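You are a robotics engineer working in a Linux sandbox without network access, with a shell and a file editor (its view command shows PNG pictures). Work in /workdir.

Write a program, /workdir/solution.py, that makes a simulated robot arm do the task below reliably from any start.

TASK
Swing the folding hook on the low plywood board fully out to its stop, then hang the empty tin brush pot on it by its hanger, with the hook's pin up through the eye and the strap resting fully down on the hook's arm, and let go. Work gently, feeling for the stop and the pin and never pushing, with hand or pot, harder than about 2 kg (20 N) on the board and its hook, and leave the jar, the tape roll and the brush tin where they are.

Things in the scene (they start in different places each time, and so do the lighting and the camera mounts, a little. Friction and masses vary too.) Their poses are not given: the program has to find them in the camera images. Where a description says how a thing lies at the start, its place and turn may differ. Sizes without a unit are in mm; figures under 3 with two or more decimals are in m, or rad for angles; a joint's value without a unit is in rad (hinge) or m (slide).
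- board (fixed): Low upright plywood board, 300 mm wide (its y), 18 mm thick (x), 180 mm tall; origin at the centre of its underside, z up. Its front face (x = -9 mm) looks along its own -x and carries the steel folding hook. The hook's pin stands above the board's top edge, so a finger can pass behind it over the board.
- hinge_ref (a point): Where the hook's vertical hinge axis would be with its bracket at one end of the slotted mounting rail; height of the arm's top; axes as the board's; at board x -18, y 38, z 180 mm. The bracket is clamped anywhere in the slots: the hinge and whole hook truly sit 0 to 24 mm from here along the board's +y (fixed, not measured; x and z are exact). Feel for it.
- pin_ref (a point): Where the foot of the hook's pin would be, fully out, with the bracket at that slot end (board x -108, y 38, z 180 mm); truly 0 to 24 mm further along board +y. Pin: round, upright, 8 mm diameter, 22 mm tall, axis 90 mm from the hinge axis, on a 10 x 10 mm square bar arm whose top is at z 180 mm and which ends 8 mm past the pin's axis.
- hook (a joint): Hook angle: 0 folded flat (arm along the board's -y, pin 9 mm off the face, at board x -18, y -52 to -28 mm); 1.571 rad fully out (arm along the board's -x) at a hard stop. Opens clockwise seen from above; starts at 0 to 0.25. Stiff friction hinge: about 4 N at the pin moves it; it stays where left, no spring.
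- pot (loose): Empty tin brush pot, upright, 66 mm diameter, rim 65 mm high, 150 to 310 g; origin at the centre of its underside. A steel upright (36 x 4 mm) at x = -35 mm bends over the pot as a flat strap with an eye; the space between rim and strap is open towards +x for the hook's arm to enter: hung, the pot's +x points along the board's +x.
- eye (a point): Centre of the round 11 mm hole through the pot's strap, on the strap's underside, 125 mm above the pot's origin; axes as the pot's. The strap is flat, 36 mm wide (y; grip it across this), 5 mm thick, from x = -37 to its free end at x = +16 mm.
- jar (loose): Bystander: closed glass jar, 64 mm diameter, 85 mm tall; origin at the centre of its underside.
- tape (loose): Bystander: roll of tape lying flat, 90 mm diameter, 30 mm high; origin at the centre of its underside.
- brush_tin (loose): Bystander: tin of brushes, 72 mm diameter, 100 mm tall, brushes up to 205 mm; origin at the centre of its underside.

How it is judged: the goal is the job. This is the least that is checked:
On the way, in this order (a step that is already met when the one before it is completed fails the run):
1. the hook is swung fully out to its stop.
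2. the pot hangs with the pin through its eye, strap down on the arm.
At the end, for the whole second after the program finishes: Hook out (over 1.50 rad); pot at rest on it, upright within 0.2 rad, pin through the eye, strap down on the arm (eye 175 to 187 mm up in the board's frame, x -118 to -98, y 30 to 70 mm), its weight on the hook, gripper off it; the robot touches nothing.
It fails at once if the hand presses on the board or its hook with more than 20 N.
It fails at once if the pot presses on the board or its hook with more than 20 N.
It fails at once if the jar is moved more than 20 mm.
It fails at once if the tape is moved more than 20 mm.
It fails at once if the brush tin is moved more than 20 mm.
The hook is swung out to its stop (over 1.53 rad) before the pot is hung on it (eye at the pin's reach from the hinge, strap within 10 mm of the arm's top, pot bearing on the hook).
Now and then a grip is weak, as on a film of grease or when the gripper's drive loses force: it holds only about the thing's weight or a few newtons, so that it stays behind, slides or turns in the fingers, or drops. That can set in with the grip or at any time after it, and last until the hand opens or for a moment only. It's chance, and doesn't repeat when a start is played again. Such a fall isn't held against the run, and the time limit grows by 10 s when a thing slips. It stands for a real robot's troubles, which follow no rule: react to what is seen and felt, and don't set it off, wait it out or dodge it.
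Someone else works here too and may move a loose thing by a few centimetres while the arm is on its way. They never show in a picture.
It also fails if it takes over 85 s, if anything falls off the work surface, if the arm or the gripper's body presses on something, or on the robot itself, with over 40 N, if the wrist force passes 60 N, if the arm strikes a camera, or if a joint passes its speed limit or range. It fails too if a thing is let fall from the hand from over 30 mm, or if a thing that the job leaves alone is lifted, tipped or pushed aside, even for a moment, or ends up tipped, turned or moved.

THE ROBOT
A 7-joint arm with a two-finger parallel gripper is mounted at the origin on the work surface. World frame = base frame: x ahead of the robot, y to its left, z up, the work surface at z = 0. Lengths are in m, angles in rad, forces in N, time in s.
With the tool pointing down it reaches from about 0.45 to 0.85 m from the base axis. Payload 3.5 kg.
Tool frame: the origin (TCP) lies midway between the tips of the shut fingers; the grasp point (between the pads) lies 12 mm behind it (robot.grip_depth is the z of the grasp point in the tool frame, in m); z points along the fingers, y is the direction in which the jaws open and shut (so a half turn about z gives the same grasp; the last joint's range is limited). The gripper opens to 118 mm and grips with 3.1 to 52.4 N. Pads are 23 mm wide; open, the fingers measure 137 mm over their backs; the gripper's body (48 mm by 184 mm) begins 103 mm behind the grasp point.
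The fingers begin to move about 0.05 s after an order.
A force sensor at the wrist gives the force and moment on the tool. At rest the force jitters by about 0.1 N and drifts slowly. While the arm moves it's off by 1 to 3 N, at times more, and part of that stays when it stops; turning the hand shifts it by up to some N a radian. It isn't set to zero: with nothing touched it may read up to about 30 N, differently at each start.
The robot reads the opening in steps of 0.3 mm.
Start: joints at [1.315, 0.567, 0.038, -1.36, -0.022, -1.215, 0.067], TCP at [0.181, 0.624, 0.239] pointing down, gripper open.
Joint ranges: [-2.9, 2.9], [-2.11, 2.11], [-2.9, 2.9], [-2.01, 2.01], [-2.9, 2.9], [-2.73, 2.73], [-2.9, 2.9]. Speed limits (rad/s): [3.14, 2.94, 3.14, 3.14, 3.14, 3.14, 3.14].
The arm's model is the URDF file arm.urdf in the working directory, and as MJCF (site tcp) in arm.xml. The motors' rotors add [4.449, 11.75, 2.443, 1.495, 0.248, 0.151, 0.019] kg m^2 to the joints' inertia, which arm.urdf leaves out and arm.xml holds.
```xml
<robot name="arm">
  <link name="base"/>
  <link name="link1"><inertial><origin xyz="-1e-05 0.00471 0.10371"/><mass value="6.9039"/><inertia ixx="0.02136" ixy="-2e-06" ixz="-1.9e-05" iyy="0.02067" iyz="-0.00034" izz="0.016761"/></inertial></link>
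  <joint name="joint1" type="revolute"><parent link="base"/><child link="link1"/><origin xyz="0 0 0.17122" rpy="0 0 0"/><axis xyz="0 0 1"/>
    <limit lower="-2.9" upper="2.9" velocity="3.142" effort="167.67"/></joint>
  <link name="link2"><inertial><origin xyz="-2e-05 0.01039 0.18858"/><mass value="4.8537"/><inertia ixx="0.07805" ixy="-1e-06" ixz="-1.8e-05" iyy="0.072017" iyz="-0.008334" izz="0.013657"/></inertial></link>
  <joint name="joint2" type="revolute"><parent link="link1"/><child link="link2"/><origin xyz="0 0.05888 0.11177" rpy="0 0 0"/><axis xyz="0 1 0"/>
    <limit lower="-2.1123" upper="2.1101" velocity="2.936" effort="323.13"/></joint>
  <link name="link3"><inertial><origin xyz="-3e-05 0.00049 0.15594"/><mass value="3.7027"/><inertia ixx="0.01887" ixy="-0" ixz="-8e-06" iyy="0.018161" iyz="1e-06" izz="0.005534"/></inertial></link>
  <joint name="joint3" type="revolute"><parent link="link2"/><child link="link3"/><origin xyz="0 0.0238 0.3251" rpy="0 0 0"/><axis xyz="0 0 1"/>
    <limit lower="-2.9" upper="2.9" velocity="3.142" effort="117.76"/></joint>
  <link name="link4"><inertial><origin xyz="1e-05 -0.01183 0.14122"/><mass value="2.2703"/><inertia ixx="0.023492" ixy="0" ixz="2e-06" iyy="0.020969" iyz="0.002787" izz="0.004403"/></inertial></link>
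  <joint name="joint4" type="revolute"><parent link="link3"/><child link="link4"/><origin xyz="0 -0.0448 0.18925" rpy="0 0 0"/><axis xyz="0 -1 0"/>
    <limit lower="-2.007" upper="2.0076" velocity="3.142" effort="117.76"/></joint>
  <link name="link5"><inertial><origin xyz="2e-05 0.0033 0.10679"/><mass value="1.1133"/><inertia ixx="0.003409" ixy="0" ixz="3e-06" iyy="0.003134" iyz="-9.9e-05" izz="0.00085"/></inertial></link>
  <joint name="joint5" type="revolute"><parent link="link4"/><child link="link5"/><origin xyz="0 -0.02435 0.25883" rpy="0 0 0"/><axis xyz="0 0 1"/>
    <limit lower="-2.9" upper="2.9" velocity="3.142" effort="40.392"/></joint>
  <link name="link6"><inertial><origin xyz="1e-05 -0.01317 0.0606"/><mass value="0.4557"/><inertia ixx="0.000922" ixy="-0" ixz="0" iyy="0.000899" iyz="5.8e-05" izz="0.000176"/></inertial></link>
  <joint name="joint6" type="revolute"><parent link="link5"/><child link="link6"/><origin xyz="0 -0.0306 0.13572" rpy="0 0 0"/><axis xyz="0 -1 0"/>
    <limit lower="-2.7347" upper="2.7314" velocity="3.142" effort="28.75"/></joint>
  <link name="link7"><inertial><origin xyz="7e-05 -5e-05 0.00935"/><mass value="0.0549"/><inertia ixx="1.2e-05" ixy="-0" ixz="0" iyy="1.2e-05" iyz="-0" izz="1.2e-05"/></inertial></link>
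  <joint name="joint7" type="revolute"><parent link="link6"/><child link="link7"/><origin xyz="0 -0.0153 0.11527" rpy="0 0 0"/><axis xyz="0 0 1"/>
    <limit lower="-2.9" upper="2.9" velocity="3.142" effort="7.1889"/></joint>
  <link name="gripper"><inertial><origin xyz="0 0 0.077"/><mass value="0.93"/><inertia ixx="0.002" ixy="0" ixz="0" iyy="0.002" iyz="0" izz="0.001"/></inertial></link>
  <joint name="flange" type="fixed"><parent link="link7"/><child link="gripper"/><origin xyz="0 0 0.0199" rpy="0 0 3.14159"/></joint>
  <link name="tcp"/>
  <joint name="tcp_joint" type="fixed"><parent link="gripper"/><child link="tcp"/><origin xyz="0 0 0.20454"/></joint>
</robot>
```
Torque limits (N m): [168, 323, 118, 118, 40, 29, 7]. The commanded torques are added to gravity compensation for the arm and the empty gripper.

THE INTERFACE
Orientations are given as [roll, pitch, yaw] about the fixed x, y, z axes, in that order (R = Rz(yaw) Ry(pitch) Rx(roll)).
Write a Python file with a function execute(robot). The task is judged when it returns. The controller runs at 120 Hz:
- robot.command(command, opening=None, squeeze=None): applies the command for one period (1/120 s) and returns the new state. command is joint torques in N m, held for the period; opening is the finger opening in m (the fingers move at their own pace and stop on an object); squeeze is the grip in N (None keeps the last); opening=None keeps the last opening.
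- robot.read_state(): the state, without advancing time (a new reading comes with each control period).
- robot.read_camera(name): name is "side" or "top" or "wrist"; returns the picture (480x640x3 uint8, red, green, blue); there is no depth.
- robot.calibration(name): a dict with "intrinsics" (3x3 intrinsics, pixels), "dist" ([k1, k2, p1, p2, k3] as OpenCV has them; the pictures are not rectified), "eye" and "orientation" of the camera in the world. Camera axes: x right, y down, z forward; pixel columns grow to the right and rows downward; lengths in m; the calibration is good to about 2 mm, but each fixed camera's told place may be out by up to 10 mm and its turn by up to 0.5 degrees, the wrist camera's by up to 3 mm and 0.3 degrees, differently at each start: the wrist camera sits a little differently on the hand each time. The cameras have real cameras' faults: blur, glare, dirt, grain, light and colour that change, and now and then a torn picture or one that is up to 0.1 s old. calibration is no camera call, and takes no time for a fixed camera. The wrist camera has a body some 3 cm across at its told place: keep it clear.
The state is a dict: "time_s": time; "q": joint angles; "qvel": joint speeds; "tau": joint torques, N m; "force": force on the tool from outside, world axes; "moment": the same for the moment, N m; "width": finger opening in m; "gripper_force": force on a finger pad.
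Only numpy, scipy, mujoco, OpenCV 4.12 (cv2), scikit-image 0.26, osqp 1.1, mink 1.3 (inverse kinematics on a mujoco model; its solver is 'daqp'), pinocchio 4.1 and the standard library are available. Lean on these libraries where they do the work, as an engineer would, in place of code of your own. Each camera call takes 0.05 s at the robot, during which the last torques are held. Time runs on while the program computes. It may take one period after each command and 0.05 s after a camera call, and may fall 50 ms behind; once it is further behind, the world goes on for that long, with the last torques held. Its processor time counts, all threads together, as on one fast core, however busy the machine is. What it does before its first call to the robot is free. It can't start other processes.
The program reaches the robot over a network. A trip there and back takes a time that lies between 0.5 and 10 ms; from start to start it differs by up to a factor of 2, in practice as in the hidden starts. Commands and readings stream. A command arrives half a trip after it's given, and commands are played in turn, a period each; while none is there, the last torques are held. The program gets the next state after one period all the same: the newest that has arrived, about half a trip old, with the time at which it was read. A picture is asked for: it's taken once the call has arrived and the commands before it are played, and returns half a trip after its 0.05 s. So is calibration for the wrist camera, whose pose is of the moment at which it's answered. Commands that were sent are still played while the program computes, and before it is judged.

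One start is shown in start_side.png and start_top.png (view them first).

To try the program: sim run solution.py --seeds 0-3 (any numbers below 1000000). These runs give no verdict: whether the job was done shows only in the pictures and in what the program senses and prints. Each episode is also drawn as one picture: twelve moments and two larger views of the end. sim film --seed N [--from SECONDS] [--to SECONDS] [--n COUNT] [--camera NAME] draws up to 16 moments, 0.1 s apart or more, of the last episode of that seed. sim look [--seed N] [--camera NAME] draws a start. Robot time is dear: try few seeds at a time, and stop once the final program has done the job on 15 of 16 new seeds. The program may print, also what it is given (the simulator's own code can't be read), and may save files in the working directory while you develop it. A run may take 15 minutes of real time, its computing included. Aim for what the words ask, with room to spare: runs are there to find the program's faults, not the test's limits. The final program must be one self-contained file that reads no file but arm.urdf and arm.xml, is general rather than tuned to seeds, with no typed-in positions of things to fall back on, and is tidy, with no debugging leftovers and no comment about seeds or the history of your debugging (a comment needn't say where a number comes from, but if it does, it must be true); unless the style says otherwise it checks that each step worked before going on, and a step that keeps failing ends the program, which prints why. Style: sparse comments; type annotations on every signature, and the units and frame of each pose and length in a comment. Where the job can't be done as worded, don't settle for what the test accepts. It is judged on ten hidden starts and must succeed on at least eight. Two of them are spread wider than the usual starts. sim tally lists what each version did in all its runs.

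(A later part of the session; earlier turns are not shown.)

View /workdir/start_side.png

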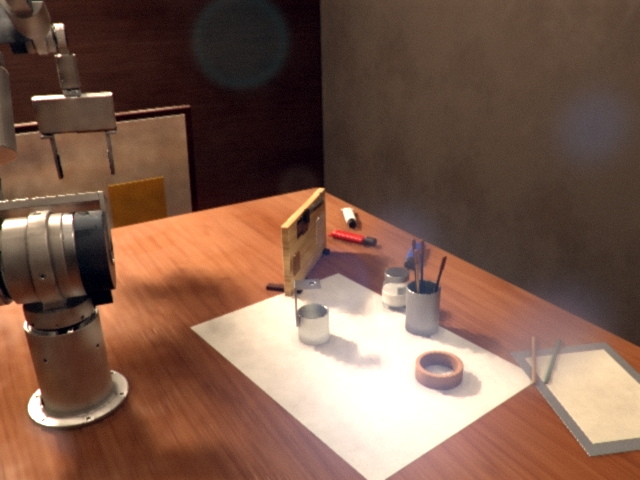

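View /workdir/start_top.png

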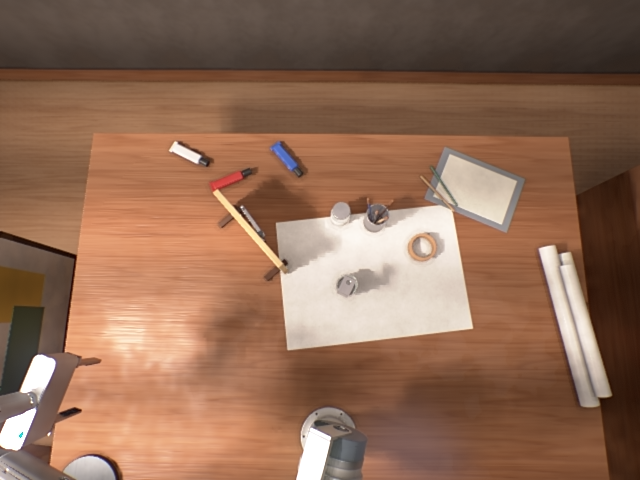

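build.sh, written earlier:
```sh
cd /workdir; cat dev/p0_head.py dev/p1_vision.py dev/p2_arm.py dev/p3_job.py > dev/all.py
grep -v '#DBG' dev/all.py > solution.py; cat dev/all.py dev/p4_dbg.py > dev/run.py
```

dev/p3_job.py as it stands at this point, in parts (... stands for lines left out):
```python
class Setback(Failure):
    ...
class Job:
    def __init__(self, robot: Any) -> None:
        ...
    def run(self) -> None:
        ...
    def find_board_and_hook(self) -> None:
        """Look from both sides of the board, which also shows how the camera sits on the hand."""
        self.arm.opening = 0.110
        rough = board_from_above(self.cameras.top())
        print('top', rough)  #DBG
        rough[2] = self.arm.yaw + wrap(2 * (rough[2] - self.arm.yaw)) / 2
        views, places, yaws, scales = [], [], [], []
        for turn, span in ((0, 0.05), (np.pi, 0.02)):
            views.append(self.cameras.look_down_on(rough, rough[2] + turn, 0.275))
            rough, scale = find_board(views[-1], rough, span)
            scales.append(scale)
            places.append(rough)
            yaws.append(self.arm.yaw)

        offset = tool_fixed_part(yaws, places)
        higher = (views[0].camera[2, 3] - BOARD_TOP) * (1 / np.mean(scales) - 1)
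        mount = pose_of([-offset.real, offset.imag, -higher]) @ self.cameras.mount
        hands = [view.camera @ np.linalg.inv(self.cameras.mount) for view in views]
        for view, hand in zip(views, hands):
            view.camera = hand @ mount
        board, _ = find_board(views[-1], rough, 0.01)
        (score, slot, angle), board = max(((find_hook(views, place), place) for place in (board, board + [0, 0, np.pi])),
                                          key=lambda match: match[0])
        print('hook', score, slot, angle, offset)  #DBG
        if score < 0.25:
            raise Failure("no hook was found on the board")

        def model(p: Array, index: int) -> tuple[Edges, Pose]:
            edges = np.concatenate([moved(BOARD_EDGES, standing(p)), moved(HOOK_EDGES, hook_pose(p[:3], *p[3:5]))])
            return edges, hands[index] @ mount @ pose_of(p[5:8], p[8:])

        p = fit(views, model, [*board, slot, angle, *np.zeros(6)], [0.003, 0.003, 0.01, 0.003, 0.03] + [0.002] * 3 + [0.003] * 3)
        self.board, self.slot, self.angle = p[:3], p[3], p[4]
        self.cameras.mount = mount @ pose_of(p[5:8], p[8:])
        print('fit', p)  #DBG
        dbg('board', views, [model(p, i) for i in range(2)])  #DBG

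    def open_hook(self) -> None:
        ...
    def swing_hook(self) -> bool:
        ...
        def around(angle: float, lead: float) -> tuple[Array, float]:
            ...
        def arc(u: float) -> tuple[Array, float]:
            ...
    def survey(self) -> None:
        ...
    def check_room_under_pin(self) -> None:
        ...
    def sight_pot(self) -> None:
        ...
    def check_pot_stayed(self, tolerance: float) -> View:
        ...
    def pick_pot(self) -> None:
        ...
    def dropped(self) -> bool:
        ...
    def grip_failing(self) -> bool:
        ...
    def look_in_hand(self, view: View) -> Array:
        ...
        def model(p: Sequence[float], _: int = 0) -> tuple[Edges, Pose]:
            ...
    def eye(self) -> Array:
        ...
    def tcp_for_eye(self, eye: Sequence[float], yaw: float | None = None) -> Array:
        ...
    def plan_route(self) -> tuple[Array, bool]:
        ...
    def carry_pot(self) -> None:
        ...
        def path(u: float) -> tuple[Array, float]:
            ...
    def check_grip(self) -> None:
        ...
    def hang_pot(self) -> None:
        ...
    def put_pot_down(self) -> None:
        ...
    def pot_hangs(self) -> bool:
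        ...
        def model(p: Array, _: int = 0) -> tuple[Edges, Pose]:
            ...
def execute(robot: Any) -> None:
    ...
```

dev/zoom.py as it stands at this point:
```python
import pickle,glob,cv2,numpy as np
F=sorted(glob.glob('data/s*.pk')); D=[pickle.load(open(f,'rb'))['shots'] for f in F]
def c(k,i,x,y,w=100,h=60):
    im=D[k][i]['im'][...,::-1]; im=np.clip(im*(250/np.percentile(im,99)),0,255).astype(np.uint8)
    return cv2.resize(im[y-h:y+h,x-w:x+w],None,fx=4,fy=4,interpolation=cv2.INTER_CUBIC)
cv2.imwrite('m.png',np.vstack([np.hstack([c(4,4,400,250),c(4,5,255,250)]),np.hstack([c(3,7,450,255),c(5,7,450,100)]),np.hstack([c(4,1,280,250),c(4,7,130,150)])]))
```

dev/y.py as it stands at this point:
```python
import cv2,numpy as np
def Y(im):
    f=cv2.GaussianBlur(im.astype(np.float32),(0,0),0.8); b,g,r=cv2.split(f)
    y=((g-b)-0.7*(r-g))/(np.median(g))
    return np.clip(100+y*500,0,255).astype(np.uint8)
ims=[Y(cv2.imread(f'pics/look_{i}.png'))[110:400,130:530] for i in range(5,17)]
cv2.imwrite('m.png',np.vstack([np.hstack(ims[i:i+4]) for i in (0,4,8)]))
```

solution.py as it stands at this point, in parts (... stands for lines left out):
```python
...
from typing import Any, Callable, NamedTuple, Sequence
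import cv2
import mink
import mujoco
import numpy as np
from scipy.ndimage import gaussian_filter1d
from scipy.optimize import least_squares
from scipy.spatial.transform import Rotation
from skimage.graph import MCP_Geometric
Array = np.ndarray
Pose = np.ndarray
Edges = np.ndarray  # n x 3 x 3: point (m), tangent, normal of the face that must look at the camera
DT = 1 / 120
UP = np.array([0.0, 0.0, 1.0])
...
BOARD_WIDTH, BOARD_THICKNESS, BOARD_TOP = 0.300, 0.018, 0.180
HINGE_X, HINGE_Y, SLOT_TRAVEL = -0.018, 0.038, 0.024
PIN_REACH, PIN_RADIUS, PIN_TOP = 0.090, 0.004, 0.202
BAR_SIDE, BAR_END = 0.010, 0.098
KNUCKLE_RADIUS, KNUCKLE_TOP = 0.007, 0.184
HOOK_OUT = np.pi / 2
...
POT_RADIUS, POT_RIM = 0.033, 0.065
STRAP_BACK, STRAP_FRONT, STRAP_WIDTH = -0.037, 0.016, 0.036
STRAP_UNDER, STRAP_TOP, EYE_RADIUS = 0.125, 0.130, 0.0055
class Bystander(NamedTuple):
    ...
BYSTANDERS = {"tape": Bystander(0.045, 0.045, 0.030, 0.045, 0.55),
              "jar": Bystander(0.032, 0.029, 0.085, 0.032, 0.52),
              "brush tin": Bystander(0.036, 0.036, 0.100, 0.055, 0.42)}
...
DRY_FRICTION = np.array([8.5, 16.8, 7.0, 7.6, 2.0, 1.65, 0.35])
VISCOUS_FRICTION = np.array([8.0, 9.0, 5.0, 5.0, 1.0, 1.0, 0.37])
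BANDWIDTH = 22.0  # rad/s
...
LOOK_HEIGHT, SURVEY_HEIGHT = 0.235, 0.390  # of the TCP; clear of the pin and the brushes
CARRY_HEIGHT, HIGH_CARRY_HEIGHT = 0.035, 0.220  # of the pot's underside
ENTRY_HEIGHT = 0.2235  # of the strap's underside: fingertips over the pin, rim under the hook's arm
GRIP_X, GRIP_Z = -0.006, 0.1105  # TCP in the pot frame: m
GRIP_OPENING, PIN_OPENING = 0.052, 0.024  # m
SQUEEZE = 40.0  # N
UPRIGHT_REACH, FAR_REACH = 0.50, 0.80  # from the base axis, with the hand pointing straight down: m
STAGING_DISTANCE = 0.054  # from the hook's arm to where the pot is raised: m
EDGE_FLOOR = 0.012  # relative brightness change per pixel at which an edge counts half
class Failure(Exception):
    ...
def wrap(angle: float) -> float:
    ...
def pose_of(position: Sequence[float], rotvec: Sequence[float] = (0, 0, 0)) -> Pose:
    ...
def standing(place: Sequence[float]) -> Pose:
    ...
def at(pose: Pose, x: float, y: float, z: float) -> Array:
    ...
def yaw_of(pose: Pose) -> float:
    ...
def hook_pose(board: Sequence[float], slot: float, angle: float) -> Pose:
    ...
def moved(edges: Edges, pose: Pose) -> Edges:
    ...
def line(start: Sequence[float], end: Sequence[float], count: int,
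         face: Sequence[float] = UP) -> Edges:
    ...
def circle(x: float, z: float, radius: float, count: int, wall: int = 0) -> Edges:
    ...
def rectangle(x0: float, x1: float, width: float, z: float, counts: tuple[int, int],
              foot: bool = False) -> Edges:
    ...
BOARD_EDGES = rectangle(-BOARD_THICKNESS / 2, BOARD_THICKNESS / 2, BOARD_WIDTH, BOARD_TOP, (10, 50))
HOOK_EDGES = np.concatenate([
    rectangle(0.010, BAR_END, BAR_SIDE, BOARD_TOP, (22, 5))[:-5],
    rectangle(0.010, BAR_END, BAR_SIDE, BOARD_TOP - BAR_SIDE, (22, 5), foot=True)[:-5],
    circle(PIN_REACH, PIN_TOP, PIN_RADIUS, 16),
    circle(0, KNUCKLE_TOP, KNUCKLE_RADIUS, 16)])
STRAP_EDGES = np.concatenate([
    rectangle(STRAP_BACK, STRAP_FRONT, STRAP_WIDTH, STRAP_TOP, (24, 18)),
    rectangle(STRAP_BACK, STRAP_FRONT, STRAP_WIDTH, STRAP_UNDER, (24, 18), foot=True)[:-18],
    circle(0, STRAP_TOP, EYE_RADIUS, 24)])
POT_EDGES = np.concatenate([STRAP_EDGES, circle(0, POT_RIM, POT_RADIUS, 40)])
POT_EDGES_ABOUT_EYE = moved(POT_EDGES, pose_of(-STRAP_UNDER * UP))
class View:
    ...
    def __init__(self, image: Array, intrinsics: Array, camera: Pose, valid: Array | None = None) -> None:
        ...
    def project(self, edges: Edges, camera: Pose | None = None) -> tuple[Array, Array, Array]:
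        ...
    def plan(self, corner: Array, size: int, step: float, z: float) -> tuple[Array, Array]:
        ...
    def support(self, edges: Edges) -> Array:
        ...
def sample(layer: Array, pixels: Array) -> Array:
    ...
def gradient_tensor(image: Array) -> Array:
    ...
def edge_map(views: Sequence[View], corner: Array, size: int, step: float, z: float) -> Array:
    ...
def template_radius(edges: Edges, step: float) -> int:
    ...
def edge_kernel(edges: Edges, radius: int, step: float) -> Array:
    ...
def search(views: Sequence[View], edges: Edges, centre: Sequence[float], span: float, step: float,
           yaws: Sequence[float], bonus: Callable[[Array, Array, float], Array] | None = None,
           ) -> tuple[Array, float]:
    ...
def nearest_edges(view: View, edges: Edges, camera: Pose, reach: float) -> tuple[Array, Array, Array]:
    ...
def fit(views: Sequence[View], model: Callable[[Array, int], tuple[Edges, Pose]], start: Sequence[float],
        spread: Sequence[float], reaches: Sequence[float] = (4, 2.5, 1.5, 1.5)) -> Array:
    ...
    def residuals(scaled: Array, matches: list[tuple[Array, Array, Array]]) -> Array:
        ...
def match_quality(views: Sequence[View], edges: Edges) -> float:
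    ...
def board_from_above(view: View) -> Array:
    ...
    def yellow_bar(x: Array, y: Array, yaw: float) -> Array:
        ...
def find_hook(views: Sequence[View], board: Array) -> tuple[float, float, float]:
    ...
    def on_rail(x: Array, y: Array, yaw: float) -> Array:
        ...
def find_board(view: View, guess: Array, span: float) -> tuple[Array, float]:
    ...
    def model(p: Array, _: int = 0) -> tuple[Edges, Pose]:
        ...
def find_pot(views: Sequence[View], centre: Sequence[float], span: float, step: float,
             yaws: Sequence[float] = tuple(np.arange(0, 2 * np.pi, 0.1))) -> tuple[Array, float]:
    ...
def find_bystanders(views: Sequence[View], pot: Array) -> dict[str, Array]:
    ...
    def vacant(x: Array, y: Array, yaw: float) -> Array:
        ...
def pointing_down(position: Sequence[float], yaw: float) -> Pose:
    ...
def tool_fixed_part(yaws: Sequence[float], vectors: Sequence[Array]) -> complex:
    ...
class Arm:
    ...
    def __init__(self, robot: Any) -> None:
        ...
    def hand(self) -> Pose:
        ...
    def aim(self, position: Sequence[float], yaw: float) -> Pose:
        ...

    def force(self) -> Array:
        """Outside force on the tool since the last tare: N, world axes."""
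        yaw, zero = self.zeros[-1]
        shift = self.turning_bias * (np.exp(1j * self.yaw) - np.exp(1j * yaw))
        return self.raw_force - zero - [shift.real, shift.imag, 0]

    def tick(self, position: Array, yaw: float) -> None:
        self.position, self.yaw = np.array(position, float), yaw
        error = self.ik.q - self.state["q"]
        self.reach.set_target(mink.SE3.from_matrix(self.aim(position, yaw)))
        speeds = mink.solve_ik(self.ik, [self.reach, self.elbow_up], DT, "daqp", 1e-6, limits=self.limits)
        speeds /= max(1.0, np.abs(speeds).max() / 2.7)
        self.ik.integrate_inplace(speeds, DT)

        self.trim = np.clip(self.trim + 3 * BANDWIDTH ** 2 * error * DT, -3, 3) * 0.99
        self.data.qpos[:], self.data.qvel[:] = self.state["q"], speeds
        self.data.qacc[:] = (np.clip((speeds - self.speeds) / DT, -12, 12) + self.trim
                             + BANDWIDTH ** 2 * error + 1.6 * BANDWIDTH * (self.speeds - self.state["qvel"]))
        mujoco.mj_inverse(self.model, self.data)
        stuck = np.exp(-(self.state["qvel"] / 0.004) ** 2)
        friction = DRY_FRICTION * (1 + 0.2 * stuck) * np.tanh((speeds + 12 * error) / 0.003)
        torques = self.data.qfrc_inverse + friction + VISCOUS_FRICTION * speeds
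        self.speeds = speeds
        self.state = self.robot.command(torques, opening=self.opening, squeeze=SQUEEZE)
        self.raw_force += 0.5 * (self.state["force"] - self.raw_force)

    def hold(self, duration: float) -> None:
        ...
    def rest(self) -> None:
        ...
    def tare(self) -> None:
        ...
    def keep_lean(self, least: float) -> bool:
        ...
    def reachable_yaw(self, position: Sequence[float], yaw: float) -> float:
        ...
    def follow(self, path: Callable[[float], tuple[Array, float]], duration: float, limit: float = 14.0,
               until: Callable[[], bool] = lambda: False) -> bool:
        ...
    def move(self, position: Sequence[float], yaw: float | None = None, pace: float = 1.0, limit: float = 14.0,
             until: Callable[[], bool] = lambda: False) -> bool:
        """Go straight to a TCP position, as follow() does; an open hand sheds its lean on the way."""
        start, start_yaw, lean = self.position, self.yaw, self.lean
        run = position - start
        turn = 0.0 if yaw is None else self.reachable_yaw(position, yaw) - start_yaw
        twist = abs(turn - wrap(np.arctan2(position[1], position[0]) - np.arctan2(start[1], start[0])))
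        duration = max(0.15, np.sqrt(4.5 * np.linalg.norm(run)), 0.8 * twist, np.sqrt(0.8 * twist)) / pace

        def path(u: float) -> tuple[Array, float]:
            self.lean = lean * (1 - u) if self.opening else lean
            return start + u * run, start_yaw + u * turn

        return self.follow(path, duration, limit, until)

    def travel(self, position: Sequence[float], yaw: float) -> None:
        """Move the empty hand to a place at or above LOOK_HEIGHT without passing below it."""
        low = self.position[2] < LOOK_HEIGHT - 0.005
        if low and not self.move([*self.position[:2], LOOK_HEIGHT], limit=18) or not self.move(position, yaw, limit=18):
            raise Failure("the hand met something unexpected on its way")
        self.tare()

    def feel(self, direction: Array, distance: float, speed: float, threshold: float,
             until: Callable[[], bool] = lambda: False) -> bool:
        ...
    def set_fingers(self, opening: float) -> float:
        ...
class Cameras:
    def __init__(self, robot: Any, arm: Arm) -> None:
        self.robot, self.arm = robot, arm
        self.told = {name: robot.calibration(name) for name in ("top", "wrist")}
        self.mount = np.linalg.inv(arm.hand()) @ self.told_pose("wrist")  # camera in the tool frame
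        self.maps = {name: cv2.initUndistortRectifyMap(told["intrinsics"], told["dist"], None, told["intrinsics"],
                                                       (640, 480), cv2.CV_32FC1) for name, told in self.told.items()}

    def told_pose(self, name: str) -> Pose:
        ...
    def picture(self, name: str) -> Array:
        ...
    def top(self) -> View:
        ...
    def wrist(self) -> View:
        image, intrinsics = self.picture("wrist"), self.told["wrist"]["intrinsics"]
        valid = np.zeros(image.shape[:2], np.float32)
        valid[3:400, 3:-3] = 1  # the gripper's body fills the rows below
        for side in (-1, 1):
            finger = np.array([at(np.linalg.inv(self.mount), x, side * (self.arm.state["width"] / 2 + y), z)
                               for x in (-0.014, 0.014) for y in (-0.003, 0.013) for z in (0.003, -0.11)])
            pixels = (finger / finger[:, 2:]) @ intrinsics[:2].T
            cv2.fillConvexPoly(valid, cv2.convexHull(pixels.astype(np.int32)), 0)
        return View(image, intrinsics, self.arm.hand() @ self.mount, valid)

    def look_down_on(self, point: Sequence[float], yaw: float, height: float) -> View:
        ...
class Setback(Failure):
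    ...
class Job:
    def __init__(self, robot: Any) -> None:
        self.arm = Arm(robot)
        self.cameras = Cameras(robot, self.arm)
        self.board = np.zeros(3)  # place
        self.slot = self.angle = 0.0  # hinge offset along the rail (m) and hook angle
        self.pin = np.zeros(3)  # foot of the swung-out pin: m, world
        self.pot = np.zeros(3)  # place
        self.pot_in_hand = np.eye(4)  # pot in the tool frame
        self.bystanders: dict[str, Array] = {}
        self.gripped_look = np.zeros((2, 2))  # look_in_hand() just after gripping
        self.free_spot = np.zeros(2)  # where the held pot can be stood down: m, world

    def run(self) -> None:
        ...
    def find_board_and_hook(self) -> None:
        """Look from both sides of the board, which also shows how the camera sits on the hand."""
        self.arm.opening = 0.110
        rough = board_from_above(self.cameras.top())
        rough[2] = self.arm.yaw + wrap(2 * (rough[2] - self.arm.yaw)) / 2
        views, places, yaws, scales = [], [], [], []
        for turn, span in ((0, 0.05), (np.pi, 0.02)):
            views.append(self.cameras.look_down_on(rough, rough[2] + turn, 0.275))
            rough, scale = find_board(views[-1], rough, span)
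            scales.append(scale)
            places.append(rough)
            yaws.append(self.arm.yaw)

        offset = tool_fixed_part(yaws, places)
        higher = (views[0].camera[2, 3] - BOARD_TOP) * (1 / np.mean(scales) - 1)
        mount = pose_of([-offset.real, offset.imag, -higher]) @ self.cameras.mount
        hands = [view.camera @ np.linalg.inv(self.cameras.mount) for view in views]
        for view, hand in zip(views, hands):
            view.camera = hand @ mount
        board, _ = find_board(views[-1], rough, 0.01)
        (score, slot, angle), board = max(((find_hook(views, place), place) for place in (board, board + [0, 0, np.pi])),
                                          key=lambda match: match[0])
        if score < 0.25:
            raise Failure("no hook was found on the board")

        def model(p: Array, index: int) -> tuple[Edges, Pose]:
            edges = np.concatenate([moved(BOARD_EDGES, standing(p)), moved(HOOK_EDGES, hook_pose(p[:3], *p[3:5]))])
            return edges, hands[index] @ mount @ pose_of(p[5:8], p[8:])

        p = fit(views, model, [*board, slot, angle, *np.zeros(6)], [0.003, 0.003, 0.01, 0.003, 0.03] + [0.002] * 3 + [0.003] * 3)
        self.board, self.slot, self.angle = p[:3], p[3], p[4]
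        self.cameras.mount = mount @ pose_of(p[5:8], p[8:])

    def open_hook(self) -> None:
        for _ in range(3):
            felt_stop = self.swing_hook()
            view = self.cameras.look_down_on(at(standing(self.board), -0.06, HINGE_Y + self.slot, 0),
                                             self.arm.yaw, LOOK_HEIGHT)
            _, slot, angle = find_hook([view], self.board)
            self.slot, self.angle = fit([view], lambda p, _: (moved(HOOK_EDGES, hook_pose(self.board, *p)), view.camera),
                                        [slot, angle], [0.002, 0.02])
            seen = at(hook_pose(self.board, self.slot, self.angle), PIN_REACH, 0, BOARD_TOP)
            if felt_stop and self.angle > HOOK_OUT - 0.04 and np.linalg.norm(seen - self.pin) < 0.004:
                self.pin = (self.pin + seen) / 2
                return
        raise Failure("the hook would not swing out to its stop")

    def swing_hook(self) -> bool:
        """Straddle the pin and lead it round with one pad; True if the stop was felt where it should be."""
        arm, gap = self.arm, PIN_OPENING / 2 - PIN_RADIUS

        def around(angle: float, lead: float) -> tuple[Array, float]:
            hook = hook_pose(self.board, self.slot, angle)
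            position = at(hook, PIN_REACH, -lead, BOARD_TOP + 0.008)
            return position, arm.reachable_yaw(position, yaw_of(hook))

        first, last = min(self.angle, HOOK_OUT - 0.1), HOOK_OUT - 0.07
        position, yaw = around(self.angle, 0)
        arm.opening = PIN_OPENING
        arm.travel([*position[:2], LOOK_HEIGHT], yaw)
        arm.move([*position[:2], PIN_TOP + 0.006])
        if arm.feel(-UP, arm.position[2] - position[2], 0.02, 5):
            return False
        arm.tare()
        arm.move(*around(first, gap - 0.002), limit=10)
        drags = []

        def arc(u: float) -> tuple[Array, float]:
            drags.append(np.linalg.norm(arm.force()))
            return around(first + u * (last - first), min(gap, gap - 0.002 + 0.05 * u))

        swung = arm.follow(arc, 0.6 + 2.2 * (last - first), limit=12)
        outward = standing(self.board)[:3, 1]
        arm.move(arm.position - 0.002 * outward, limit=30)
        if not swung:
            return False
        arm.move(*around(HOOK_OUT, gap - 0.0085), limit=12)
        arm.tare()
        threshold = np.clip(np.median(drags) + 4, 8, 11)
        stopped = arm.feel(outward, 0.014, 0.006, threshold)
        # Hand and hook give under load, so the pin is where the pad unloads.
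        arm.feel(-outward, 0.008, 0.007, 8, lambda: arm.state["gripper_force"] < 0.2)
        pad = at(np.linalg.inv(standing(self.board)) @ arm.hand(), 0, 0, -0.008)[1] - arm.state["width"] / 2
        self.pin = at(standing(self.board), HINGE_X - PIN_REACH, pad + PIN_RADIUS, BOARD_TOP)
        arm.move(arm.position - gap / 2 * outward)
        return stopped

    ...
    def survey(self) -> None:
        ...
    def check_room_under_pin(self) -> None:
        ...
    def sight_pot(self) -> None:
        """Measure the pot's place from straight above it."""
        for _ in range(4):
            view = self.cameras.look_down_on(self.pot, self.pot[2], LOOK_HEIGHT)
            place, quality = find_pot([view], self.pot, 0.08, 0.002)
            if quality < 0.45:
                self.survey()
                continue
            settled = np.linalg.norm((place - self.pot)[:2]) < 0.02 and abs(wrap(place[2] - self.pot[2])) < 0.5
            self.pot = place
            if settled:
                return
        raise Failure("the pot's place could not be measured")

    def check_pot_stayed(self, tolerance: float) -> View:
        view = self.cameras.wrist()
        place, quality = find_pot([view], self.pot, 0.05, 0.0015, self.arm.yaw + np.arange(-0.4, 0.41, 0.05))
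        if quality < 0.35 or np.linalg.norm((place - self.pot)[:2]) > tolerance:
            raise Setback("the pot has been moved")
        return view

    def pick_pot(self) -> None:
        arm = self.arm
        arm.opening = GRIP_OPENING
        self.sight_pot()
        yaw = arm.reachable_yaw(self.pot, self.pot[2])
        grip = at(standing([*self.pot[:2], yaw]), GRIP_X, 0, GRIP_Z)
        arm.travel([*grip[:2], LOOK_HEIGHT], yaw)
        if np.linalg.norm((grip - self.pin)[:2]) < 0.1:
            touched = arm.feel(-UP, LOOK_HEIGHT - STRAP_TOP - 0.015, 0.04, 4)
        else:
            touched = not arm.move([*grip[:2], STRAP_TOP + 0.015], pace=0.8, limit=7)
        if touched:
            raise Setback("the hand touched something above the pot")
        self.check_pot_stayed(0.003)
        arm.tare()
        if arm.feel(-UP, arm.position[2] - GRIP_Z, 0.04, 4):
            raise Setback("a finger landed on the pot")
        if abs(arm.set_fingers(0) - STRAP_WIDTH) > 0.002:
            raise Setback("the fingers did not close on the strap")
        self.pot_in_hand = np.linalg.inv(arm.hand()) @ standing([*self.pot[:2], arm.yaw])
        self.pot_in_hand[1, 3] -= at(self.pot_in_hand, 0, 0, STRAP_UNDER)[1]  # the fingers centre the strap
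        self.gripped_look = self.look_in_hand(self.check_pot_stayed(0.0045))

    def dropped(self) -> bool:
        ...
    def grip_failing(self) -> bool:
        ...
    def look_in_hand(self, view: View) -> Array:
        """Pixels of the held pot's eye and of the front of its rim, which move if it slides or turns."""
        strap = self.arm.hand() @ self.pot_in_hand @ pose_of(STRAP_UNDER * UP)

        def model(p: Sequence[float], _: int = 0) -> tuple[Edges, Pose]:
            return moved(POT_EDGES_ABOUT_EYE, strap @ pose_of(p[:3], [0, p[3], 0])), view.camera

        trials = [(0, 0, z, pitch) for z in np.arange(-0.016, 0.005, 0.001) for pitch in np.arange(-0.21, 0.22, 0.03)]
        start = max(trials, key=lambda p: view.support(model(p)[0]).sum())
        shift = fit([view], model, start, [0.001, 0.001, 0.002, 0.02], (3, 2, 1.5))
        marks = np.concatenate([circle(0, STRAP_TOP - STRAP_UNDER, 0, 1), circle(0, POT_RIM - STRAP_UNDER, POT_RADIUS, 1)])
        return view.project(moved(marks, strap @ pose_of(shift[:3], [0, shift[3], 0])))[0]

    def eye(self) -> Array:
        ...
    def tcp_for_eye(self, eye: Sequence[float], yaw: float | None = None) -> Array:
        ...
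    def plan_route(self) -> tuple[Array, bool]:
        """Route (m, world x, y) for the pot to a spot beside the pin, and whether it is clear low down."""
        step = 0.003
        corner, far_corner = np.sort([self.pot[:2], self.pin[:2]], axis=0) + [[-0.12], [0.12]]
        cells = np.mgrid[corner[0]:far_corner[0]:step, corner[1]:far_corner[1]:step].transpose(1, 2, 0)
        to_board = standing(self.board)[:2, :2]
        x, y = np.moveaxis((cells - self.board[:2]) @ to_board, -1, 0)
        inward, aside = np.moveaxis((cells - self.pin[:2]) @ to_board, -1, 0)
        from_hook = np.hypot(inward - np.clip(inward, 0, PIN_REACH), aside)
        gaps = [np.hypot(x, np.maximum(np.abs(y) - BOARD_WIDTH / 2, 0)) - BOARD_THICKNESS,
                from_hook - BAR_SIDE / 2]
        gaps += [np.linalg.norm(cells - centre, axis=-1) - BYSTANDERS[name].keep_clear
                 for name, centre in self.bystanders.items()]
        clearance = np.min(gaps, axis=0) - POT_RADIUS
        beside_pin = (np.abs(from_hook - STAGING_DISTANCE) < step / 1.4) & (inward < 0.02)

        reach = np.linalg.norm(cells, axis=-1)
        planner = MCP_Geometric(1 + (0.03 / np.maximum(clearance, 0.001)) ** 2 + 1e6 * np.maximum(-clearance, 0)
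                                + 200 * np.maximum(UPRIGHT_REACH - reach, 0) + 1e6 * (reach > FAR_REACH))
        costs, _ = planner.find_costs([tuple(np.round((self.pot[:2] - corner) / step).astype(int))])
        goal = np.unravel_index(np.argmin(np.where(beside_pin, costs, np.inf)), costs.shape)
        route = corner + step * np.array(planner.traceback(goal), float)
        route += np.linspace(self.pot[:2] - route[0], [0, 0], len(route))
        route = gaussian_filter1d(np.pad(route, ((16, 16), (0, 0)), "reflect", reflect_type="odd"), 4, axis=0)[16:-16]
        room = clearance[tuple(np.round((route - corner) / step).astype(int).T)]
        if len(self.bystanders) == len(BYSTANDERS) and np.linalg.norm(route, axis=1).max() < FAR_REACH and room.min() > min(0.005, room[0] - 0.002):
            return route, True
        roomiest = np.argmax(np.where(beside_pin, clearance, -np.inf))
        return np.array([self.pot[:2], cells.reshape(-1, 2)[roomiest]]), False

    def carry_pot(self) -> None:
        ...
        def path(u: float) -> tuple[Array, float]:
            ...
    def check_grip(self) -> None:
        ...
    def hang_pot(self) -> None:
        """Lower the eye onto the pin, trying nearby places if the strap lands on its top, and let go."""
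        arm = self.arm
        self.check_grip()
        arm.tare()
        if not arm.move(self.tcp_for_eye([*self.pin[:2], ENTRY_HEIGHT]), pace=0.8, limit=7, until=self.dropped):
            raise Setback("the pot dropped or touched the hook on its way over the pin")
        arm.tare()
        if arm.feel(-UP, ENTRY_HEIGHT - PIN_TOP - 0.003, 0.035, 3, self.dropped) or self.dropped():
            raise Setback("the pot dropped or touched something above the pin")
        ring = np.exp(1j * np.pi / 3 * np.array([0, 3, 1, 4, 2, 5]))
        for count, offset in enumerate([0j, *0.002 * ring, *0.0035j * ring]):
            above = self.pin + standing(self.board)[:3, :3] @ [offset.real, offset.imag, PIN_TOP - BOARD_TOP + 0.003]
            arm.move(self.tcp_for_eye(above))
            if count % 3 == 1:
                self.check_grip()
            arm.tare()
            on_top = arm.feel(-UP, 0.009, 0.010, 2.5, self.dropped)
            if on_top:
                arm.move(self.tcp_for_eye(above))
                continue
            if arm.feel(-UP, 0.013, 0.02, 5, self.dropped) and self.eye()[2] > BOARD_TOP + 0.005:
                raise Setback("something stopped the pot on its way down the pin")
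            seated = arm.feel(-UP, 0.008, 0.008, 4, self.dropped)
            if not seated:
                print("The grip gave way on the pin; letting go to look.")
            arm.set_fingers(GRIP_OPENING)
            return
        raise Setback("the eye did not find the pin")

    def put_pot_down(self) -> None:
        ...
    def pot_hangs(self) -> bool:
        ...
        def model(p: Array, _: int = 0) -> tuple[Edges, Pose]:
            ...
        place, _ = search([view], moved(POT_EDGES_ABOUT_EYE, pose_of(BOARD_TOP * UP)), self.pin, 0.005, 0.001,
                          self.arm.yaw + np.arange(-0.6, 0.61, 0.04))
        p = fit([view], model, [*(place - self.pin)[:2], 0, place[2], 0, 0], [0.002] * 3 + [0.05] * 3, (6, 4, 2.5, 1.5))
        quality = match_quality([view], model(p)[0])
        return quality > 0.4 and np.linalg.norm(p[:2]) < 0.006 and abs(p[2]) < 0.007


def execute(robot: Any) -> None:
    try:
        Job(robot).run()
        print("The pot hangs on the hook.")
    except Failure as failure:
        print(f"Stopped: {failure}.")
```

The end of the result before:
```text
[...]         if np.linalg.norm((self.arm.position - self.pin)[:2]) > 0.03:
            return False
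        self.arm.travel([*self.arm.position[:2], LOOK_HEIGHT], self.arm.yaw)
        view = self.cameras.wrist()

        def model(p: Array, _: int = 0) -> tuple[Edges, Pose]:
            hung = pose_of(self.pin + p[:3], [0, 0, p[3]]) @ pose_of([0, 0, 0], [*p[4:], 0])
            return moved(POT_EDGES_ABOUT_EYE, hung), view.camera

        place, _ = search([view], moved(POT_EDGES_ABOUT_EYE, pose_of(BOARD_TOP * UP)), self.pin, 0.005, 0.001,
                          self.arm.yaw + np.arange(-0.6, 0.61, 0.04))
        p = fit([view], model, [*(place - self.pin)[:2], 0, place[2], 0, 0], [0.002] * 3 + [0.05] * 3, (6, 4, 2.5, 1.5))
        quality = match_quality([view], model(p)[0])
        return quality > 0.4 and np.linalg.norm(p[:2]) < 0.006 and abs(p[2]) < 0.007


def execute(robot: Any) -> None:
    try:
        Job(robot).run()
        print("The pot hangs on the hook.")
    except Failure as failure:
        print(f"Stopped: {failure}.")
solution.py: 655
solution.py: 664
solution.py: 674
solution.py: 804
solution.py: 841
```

```bash
cd /workdir; python - <<'E'
exec(open('dev/ed.py').read())
j=open('dev/p3_job.py').read()
j=rep(j,"        arm.opening = GRIP_OPENING\n        self.sight_pot()","        self.sight_pot()")
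j=rep(j,"        for _ in range(4):\n            view = self.cameras.look_down_on(self.pot","        for _ in range(4):\n            self.arm.opening = GRIP_OPENING\n            view = self.cameras.look_down_on(self.pot")
j=between(j,"        (score, slot, angle), board = max(","        print('hook'",'''        matches = [(*find_hook(views, place), place) for place in (board, board + [0, 0, np.pi])]
        score, slot, angle, board = max(matches, key=lambda match: match[0])
''')
j=rep(j,"        p = fit(views, model, [*board, slot, angle, *np.zeros(6)], [0.003, 0.003, 0.01, 0.003, 0.03] + [0.002] * 3 + [0.003] * 3)",
"        # Board place, slot offset, hook angle, then the camera's shift and turn in its own frame.\n        p = fit(views, model, [*board, slot, angle, *np.zeros(6)],\n                [0.003, 0.003, 0.01, 0.003, 0.03, 0.002, 0.002, 0.002, 0.003, 0.003, 0.003])")
j=rep(j,'''            self.slot, self.angle = fit([view], lambda p, _: (moved(HOOK_EDGES, hook_pose(self.board, *p)), view.camera),
                                        [slot, angle], [0.002, 0.02])''','''            self.slot, self.angle = fit(
                [view], lambda p, _: (moved(HOOK_EDGES, hook_pose(self.board, *p)), view.camera),
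                [slot, angle], [0.002, 0.02])''')
j=rep(j,"        marks = np.concatenate([circle(0, STRAP_TOP - STRAP_UNDER, 0, 1), circle(0, POT_RIM - STRAP_UNDER, POT_RADIUS, 1)])","        marks = np.concatenate([circle(0, STRAP_TOP - STRAP_UNDER, 0, 1),\n                                circle(0, POT_RIM - STRAP_UNDER, POT_RADIUS, 1)])")
j=rep(j,"        if len(self.bystanders) == len(BYSTANDERS) and np.linalg.norm(route, axis=1).max() < FAR_REACH and room.min() > min(0.005, room[0] - 0.002):","        if (len(self.bystanders) == len(BYSTANDERS) and np.linalg.norm(route, axis=1).max() < FAR_REACH\n                and room.min() > min(0.005, room[0] - 0.002)):")
j=rep(j,"np.where(beside_pin, clearance, -np.inf))","np.where(beside_pin, np.minimum(clearance, FAR_REACH - 0.02 - reach), -np.inf))")
j=rep(j,'''        def around(angle: float, lead: float) -> tuple[Array, float]:
''','''        def around(angle: float, lead: float) -> tuple[Array, float]:
            """TCP position (m, world) and yaw at the pin for a hook angle, lead (m) further round."""
''')
j=rep(j,"        arm.move(arm.position - 0.002 * outward, limit=30)","        arm.move(arm.position - 0.002 * outward)")
j=rep(j,"    def check_pot_stayed(self, tolerance: float) -> View:\n",'    def check_pot_stayed(self, tolerance: float) -> View:\n        """Check that the pot stands within tolerance (m) of its measured place; returns the picture."""\n')
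j=rep(j,"        ring = np.exp(1j * np.pi / 3 * np.array([0, 3, 1, 4, 2, 5]))\n","        ring = np.exp(1j * np.pi / 3 * np.array([0, 3, 1, 4, 2, 5]))  # offsets as x + iy: m, board axes\n")
j=rep(j,"        self.bystanders: dict[str, Array] = {}\n","        self.bystanders: dict[str, Array] = {}  # (x, y): m, world\n")
j=rep(j,"# pot in the tool frame","# pose of the pot in the tool frame")
j=rep(j,"self.board = np.zeros(3)  # place","self.board = np.zeros(3)  # place: m and rad, world")
j=rep(j,"self.pot = np.zeros(3)  # place","self.pot = np.zeros(3)  # place: m and rad, world")
j=j[:j.index("def execute")]+'''def execute(robot: Any) -> None:
    job = Job(robot)
    try:
        job.run()
        print("The pot hangs on the hook.")
    except Failure as failure:
        print(f"Stopped: {failure}.")
    job.arm.rest()
'''
open('dev/p3_job.py','w').write(j)
a=open('dev/p2_arm.py').read()
a=rep(a,"    def tick(self, position: Array, yaw: float) -> None:\n",'    def tick(self, position: Array, yaw: float) -> None:\n        """One control period towards a TCP position (m, world) and yaw."""\n')
a=rep(a,'''        low = self.position[2] < LOOK_HEIGHT - 0.005
        if low and not self.move([*self.position[:2], LOOK_HEIGHT], limit=18) or not self.move(position, yaw, limit=18):
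''','''        risen = self.position[2] > LOOK_HEIGHT - 0.005 or self.move([*self.position[:2], LOOK_HEIGHT], limit=18)
        if not (risen and self.move(position, yaw, limit=18)):
''')
a=rep(a,"Move the empty hand to a place at or above LOOK_HEIGHT without passing below it.","Take the empty hand to a TCP position (m, world) at or above LOOK_HEIGHT, rising first.")
a=rep(a,"Go straight to a TCP position, as follow() does;","Go straight to a TCP position (m, world), as follow() does;")
a=rep(a,"            finger = np.array([at(","            # Corners of a box round the finger: m, from the tool frame into the camera's.\n            finger = np.array([at(")
a=rep(a,"# camera in the tool frame","# pose of the camera in the tool frame")
open('dev/p2_arm.py','w').write(a)
E
sh dev/build.sh; awk 'length>120{print FILENAME": "FNR}' solution.py
for s in $(seq 13 42); do sim look --seed $s --camera top; done > looks.txt
cat > dev/t4.py <<'E'
exec(open('dev/rv.py').read())
S=pickle.load(open(sorted(glob.glob('data/s*.pk'))[0],'rb'))['shots'][0]; c=S['cal']
T=pose_of(c['eye'],Rotation.from_euler('xyz',c['orientation']).as_rotvec())
_s=search; ims=[]
for f in [f'pics/look_{i}.png' for i in range(5,17)]+[l.split()[1] for l in open('looks.txt')]:
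    im=cv2.undistort(cv2.imread(f)[...,::-1].copy(),c['intrinsics'],c['dist']); v=View(im,c['intrinsics'],T); v.raw=im
    def search(views,E,ce,sp,st,yaws,bonus):
        p,sc=_s(views,E,ce,sp,st,yaws[::2],bonus)
        q,s2=_s(views,E,ce,sp,st,yaws[::2],lambda x,y,w:bonus(x,y,w)-9*(np.hypot(x-p[0],y-p[1])<.2))
        print(f,p,round(sc,2),q,round(s2,2)); return p,sc
    p=board_from_above(v); ims.append(draw(v,moved(BOARD_EDGES,standing(p))[::3],None,(260,170)))
grid(ims,7)
E
python dev/t4.py
```

View /workdir/m.png

```text
pics/look_5.png [0.56  0.208 2.73 ] 1.35 [ 0.312 -0.224  0.14 ] 0.66
pics/look_6.png [0.452 0.184 2.38 ] 1.45 [ 0.828 -0.44   2.87 ] 0.62
pics/look_7.png [0.632 0.284 2.45 ] 1.29 [ 0.304 -0.024  0.07 ] 0.67
pics/look_8.png [0.564 0.268 2.17 ] 1.44 [ 0.416 -0.348  1.54 ] 0.67
pics/look_9.png [0.656 0.18  2.38 ] 1.18 [ 0.464 -0.348  1.68 ] 0.61
pics/look_10.png [0.56  0.364 2.38 ] 1.13 [ 0.296 -0.212  0.07 ] 0.7
pics/look_11.png [0.624 0.284 2.24 ] 1.42 [ 0.408 -0.36   1.54 ] 0.72
pics/look_12.png [0.6   0.256 2.59 ] 0.93 [ 0.296 -0.2    0.07 ] 0.68
pics/look_13.png [0.492 0.22  2.66 ] 0.98 [ 0.468 -0.352  1.68 ] 0.62
pics/look_14.png [0.672 0.172 2.24 ] 1.11 [ 0.32  -0.196  0.07 ] 0.66
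pics/look_15.png [0.492 0.228 2.17 ] 0.89 [ 0.288 -0.216  0.   ] 0.54
pics/look_16.png [0.644 0.352 2.31 ] 1.38 [0.492 0.22  2.31 ] 0.75
/workdir/pics/look_17.png [0.548 0.312 2.38 ] 1.11 [ 0.792 -0.48   2.73 ] 0.62
/workdir/pics/look_18.png [0.548 0.348 2.59 ] 1.21 [ 0.316 -0.208  0.07 ] 0.67
/workdir/pics/look_19.png [0.556 0.324 2.24 ] 1.29 [ 0.46  -0.364  1.61 ] 0.73
/workdir/pics/look_20.png [0.6   0.148 2.24 ] 1.2 [0.272 0.008 0.   ] 0.6
/workdir/pics/look_21.png [0.624 0.168 2.38 ] 1.06 [ 0.796 -0.464  2.66 ] 0.69
/workdir/pics/look_22.png [0.608 0.248 2.24 ] 1.06 [ 0.468 -0.364  1.61 ] 0.6
/workdir/pics/look_23.png [0.604 0.328 2.24 ] 1.42 [ 0.788 -0.428  2.66 ] 0.72
/workdir/pics/look_24.png [0.64  0.204 2.45 ] 1.01 [ 0.468 -0.332  1.61 ] 0.69
/workdir/pics/look_25.png [0.62  0.236 2.45 ] 1.37 [ 0.284 -0.036  0.28 ] 0.63
/workdir/pics/look_26.png [0.604 0.264 2.45 ] 1.23 [ 0.28  -0.004  0.   ] 0.72
/workdir/pics/look_27.png [0.612 0.216 2.24 ] 1.44 [ 0.308 -0.008  0.07 ] 0.67
/workdir/pics/look_28.png [0.564 0.348 2.45 ] 1.43 [ 0.296 -0.228  0.07 ] 0.65
/workdir/pics/look_29.png [0.544 0.16  2.38 ] 0.93 [ 0.484 -0.348  1.68 ] 0.64
/workdir/pics/look_30.png [0.576 0.216 2.52 ] 1.03 [ 0.456 -0.352  1.61 ] 0.63
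/workdir/pics/look_31.png [0.6   0.208 2.38 ] 1.16 [ 0.468 -0.36   1.61 ] 0.67
/workdir/pics/look_32.png [0.628 0.2   2.24 ] 1.31 [ 0.44  -0.364  1.61 ] 0.71
/workdir/pics/look_33.png [0.484 0.232 2.38 ] 1.45 [ 0.46 -0.38  1.68] 0.74
/workdir/pics/look_34.png [0.504 0.196 2.52 ] 1.32 [ 0.44  -0.352  1.68 ] 0.7
/workdir/pics/look_35.png [0.532 0.14  2.52 ] 0.87 [ 0.32  -0.228  0.21 ] 0.69
/workdir/pics/look_36.png [0.592 0.18  2.38 ] 0.92 [ 0.48  -0.356  1.68 ] 0.69
/workdir/pics/look_37.png [0.556 0.288 2.31 ] 1.4 [ 0.46  -0.372  1.61 ] 0.69
/workdir/pics/look_38.png [0.584 0.276 2.52 ] 1.41 [0.624 0.012 0.07 ] 0.62
/workdir/pics/look_39.png [0.46  0.324 2.73 ] 1.15 [ 0.788 -0.484  2.73 ] 0.65
/workdir/pics/look_40.png [0.468 0.288 2.38 ] 1.33 [ 0.456 -0.332  1.61 ] 0.67
/workdir/pics/look_41.png [0.484 0.236 2.59 ] 1.28 [0.884 0.204 0.   ] 0.64
/workdir/pics/look_42.png [0.552 0.304 2.52 ] 1.42 [0.412 0.132 2.38 ] 0.68
/workdir/pics/look_43.png [0.556 0.308 2.38 ] 1.4 [ 0.312 -0.212  0.07 ] 0.66
/workdir/pics/look_44.png [0.572 0.272 2.24 ] 1.47 [ 0.276 -0.02   0.07 ] 0.68
/workdir/pics/look_45.png [0.596 0.352 2.59 ] 1.41 [ 0.464 -0.356  1.68 ] 0.61
/workdir/pics/look_46.png [0.584 0.26  2.52 ] 1.31 [ 0.308 -0.196  0.07 ] 0.68
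```

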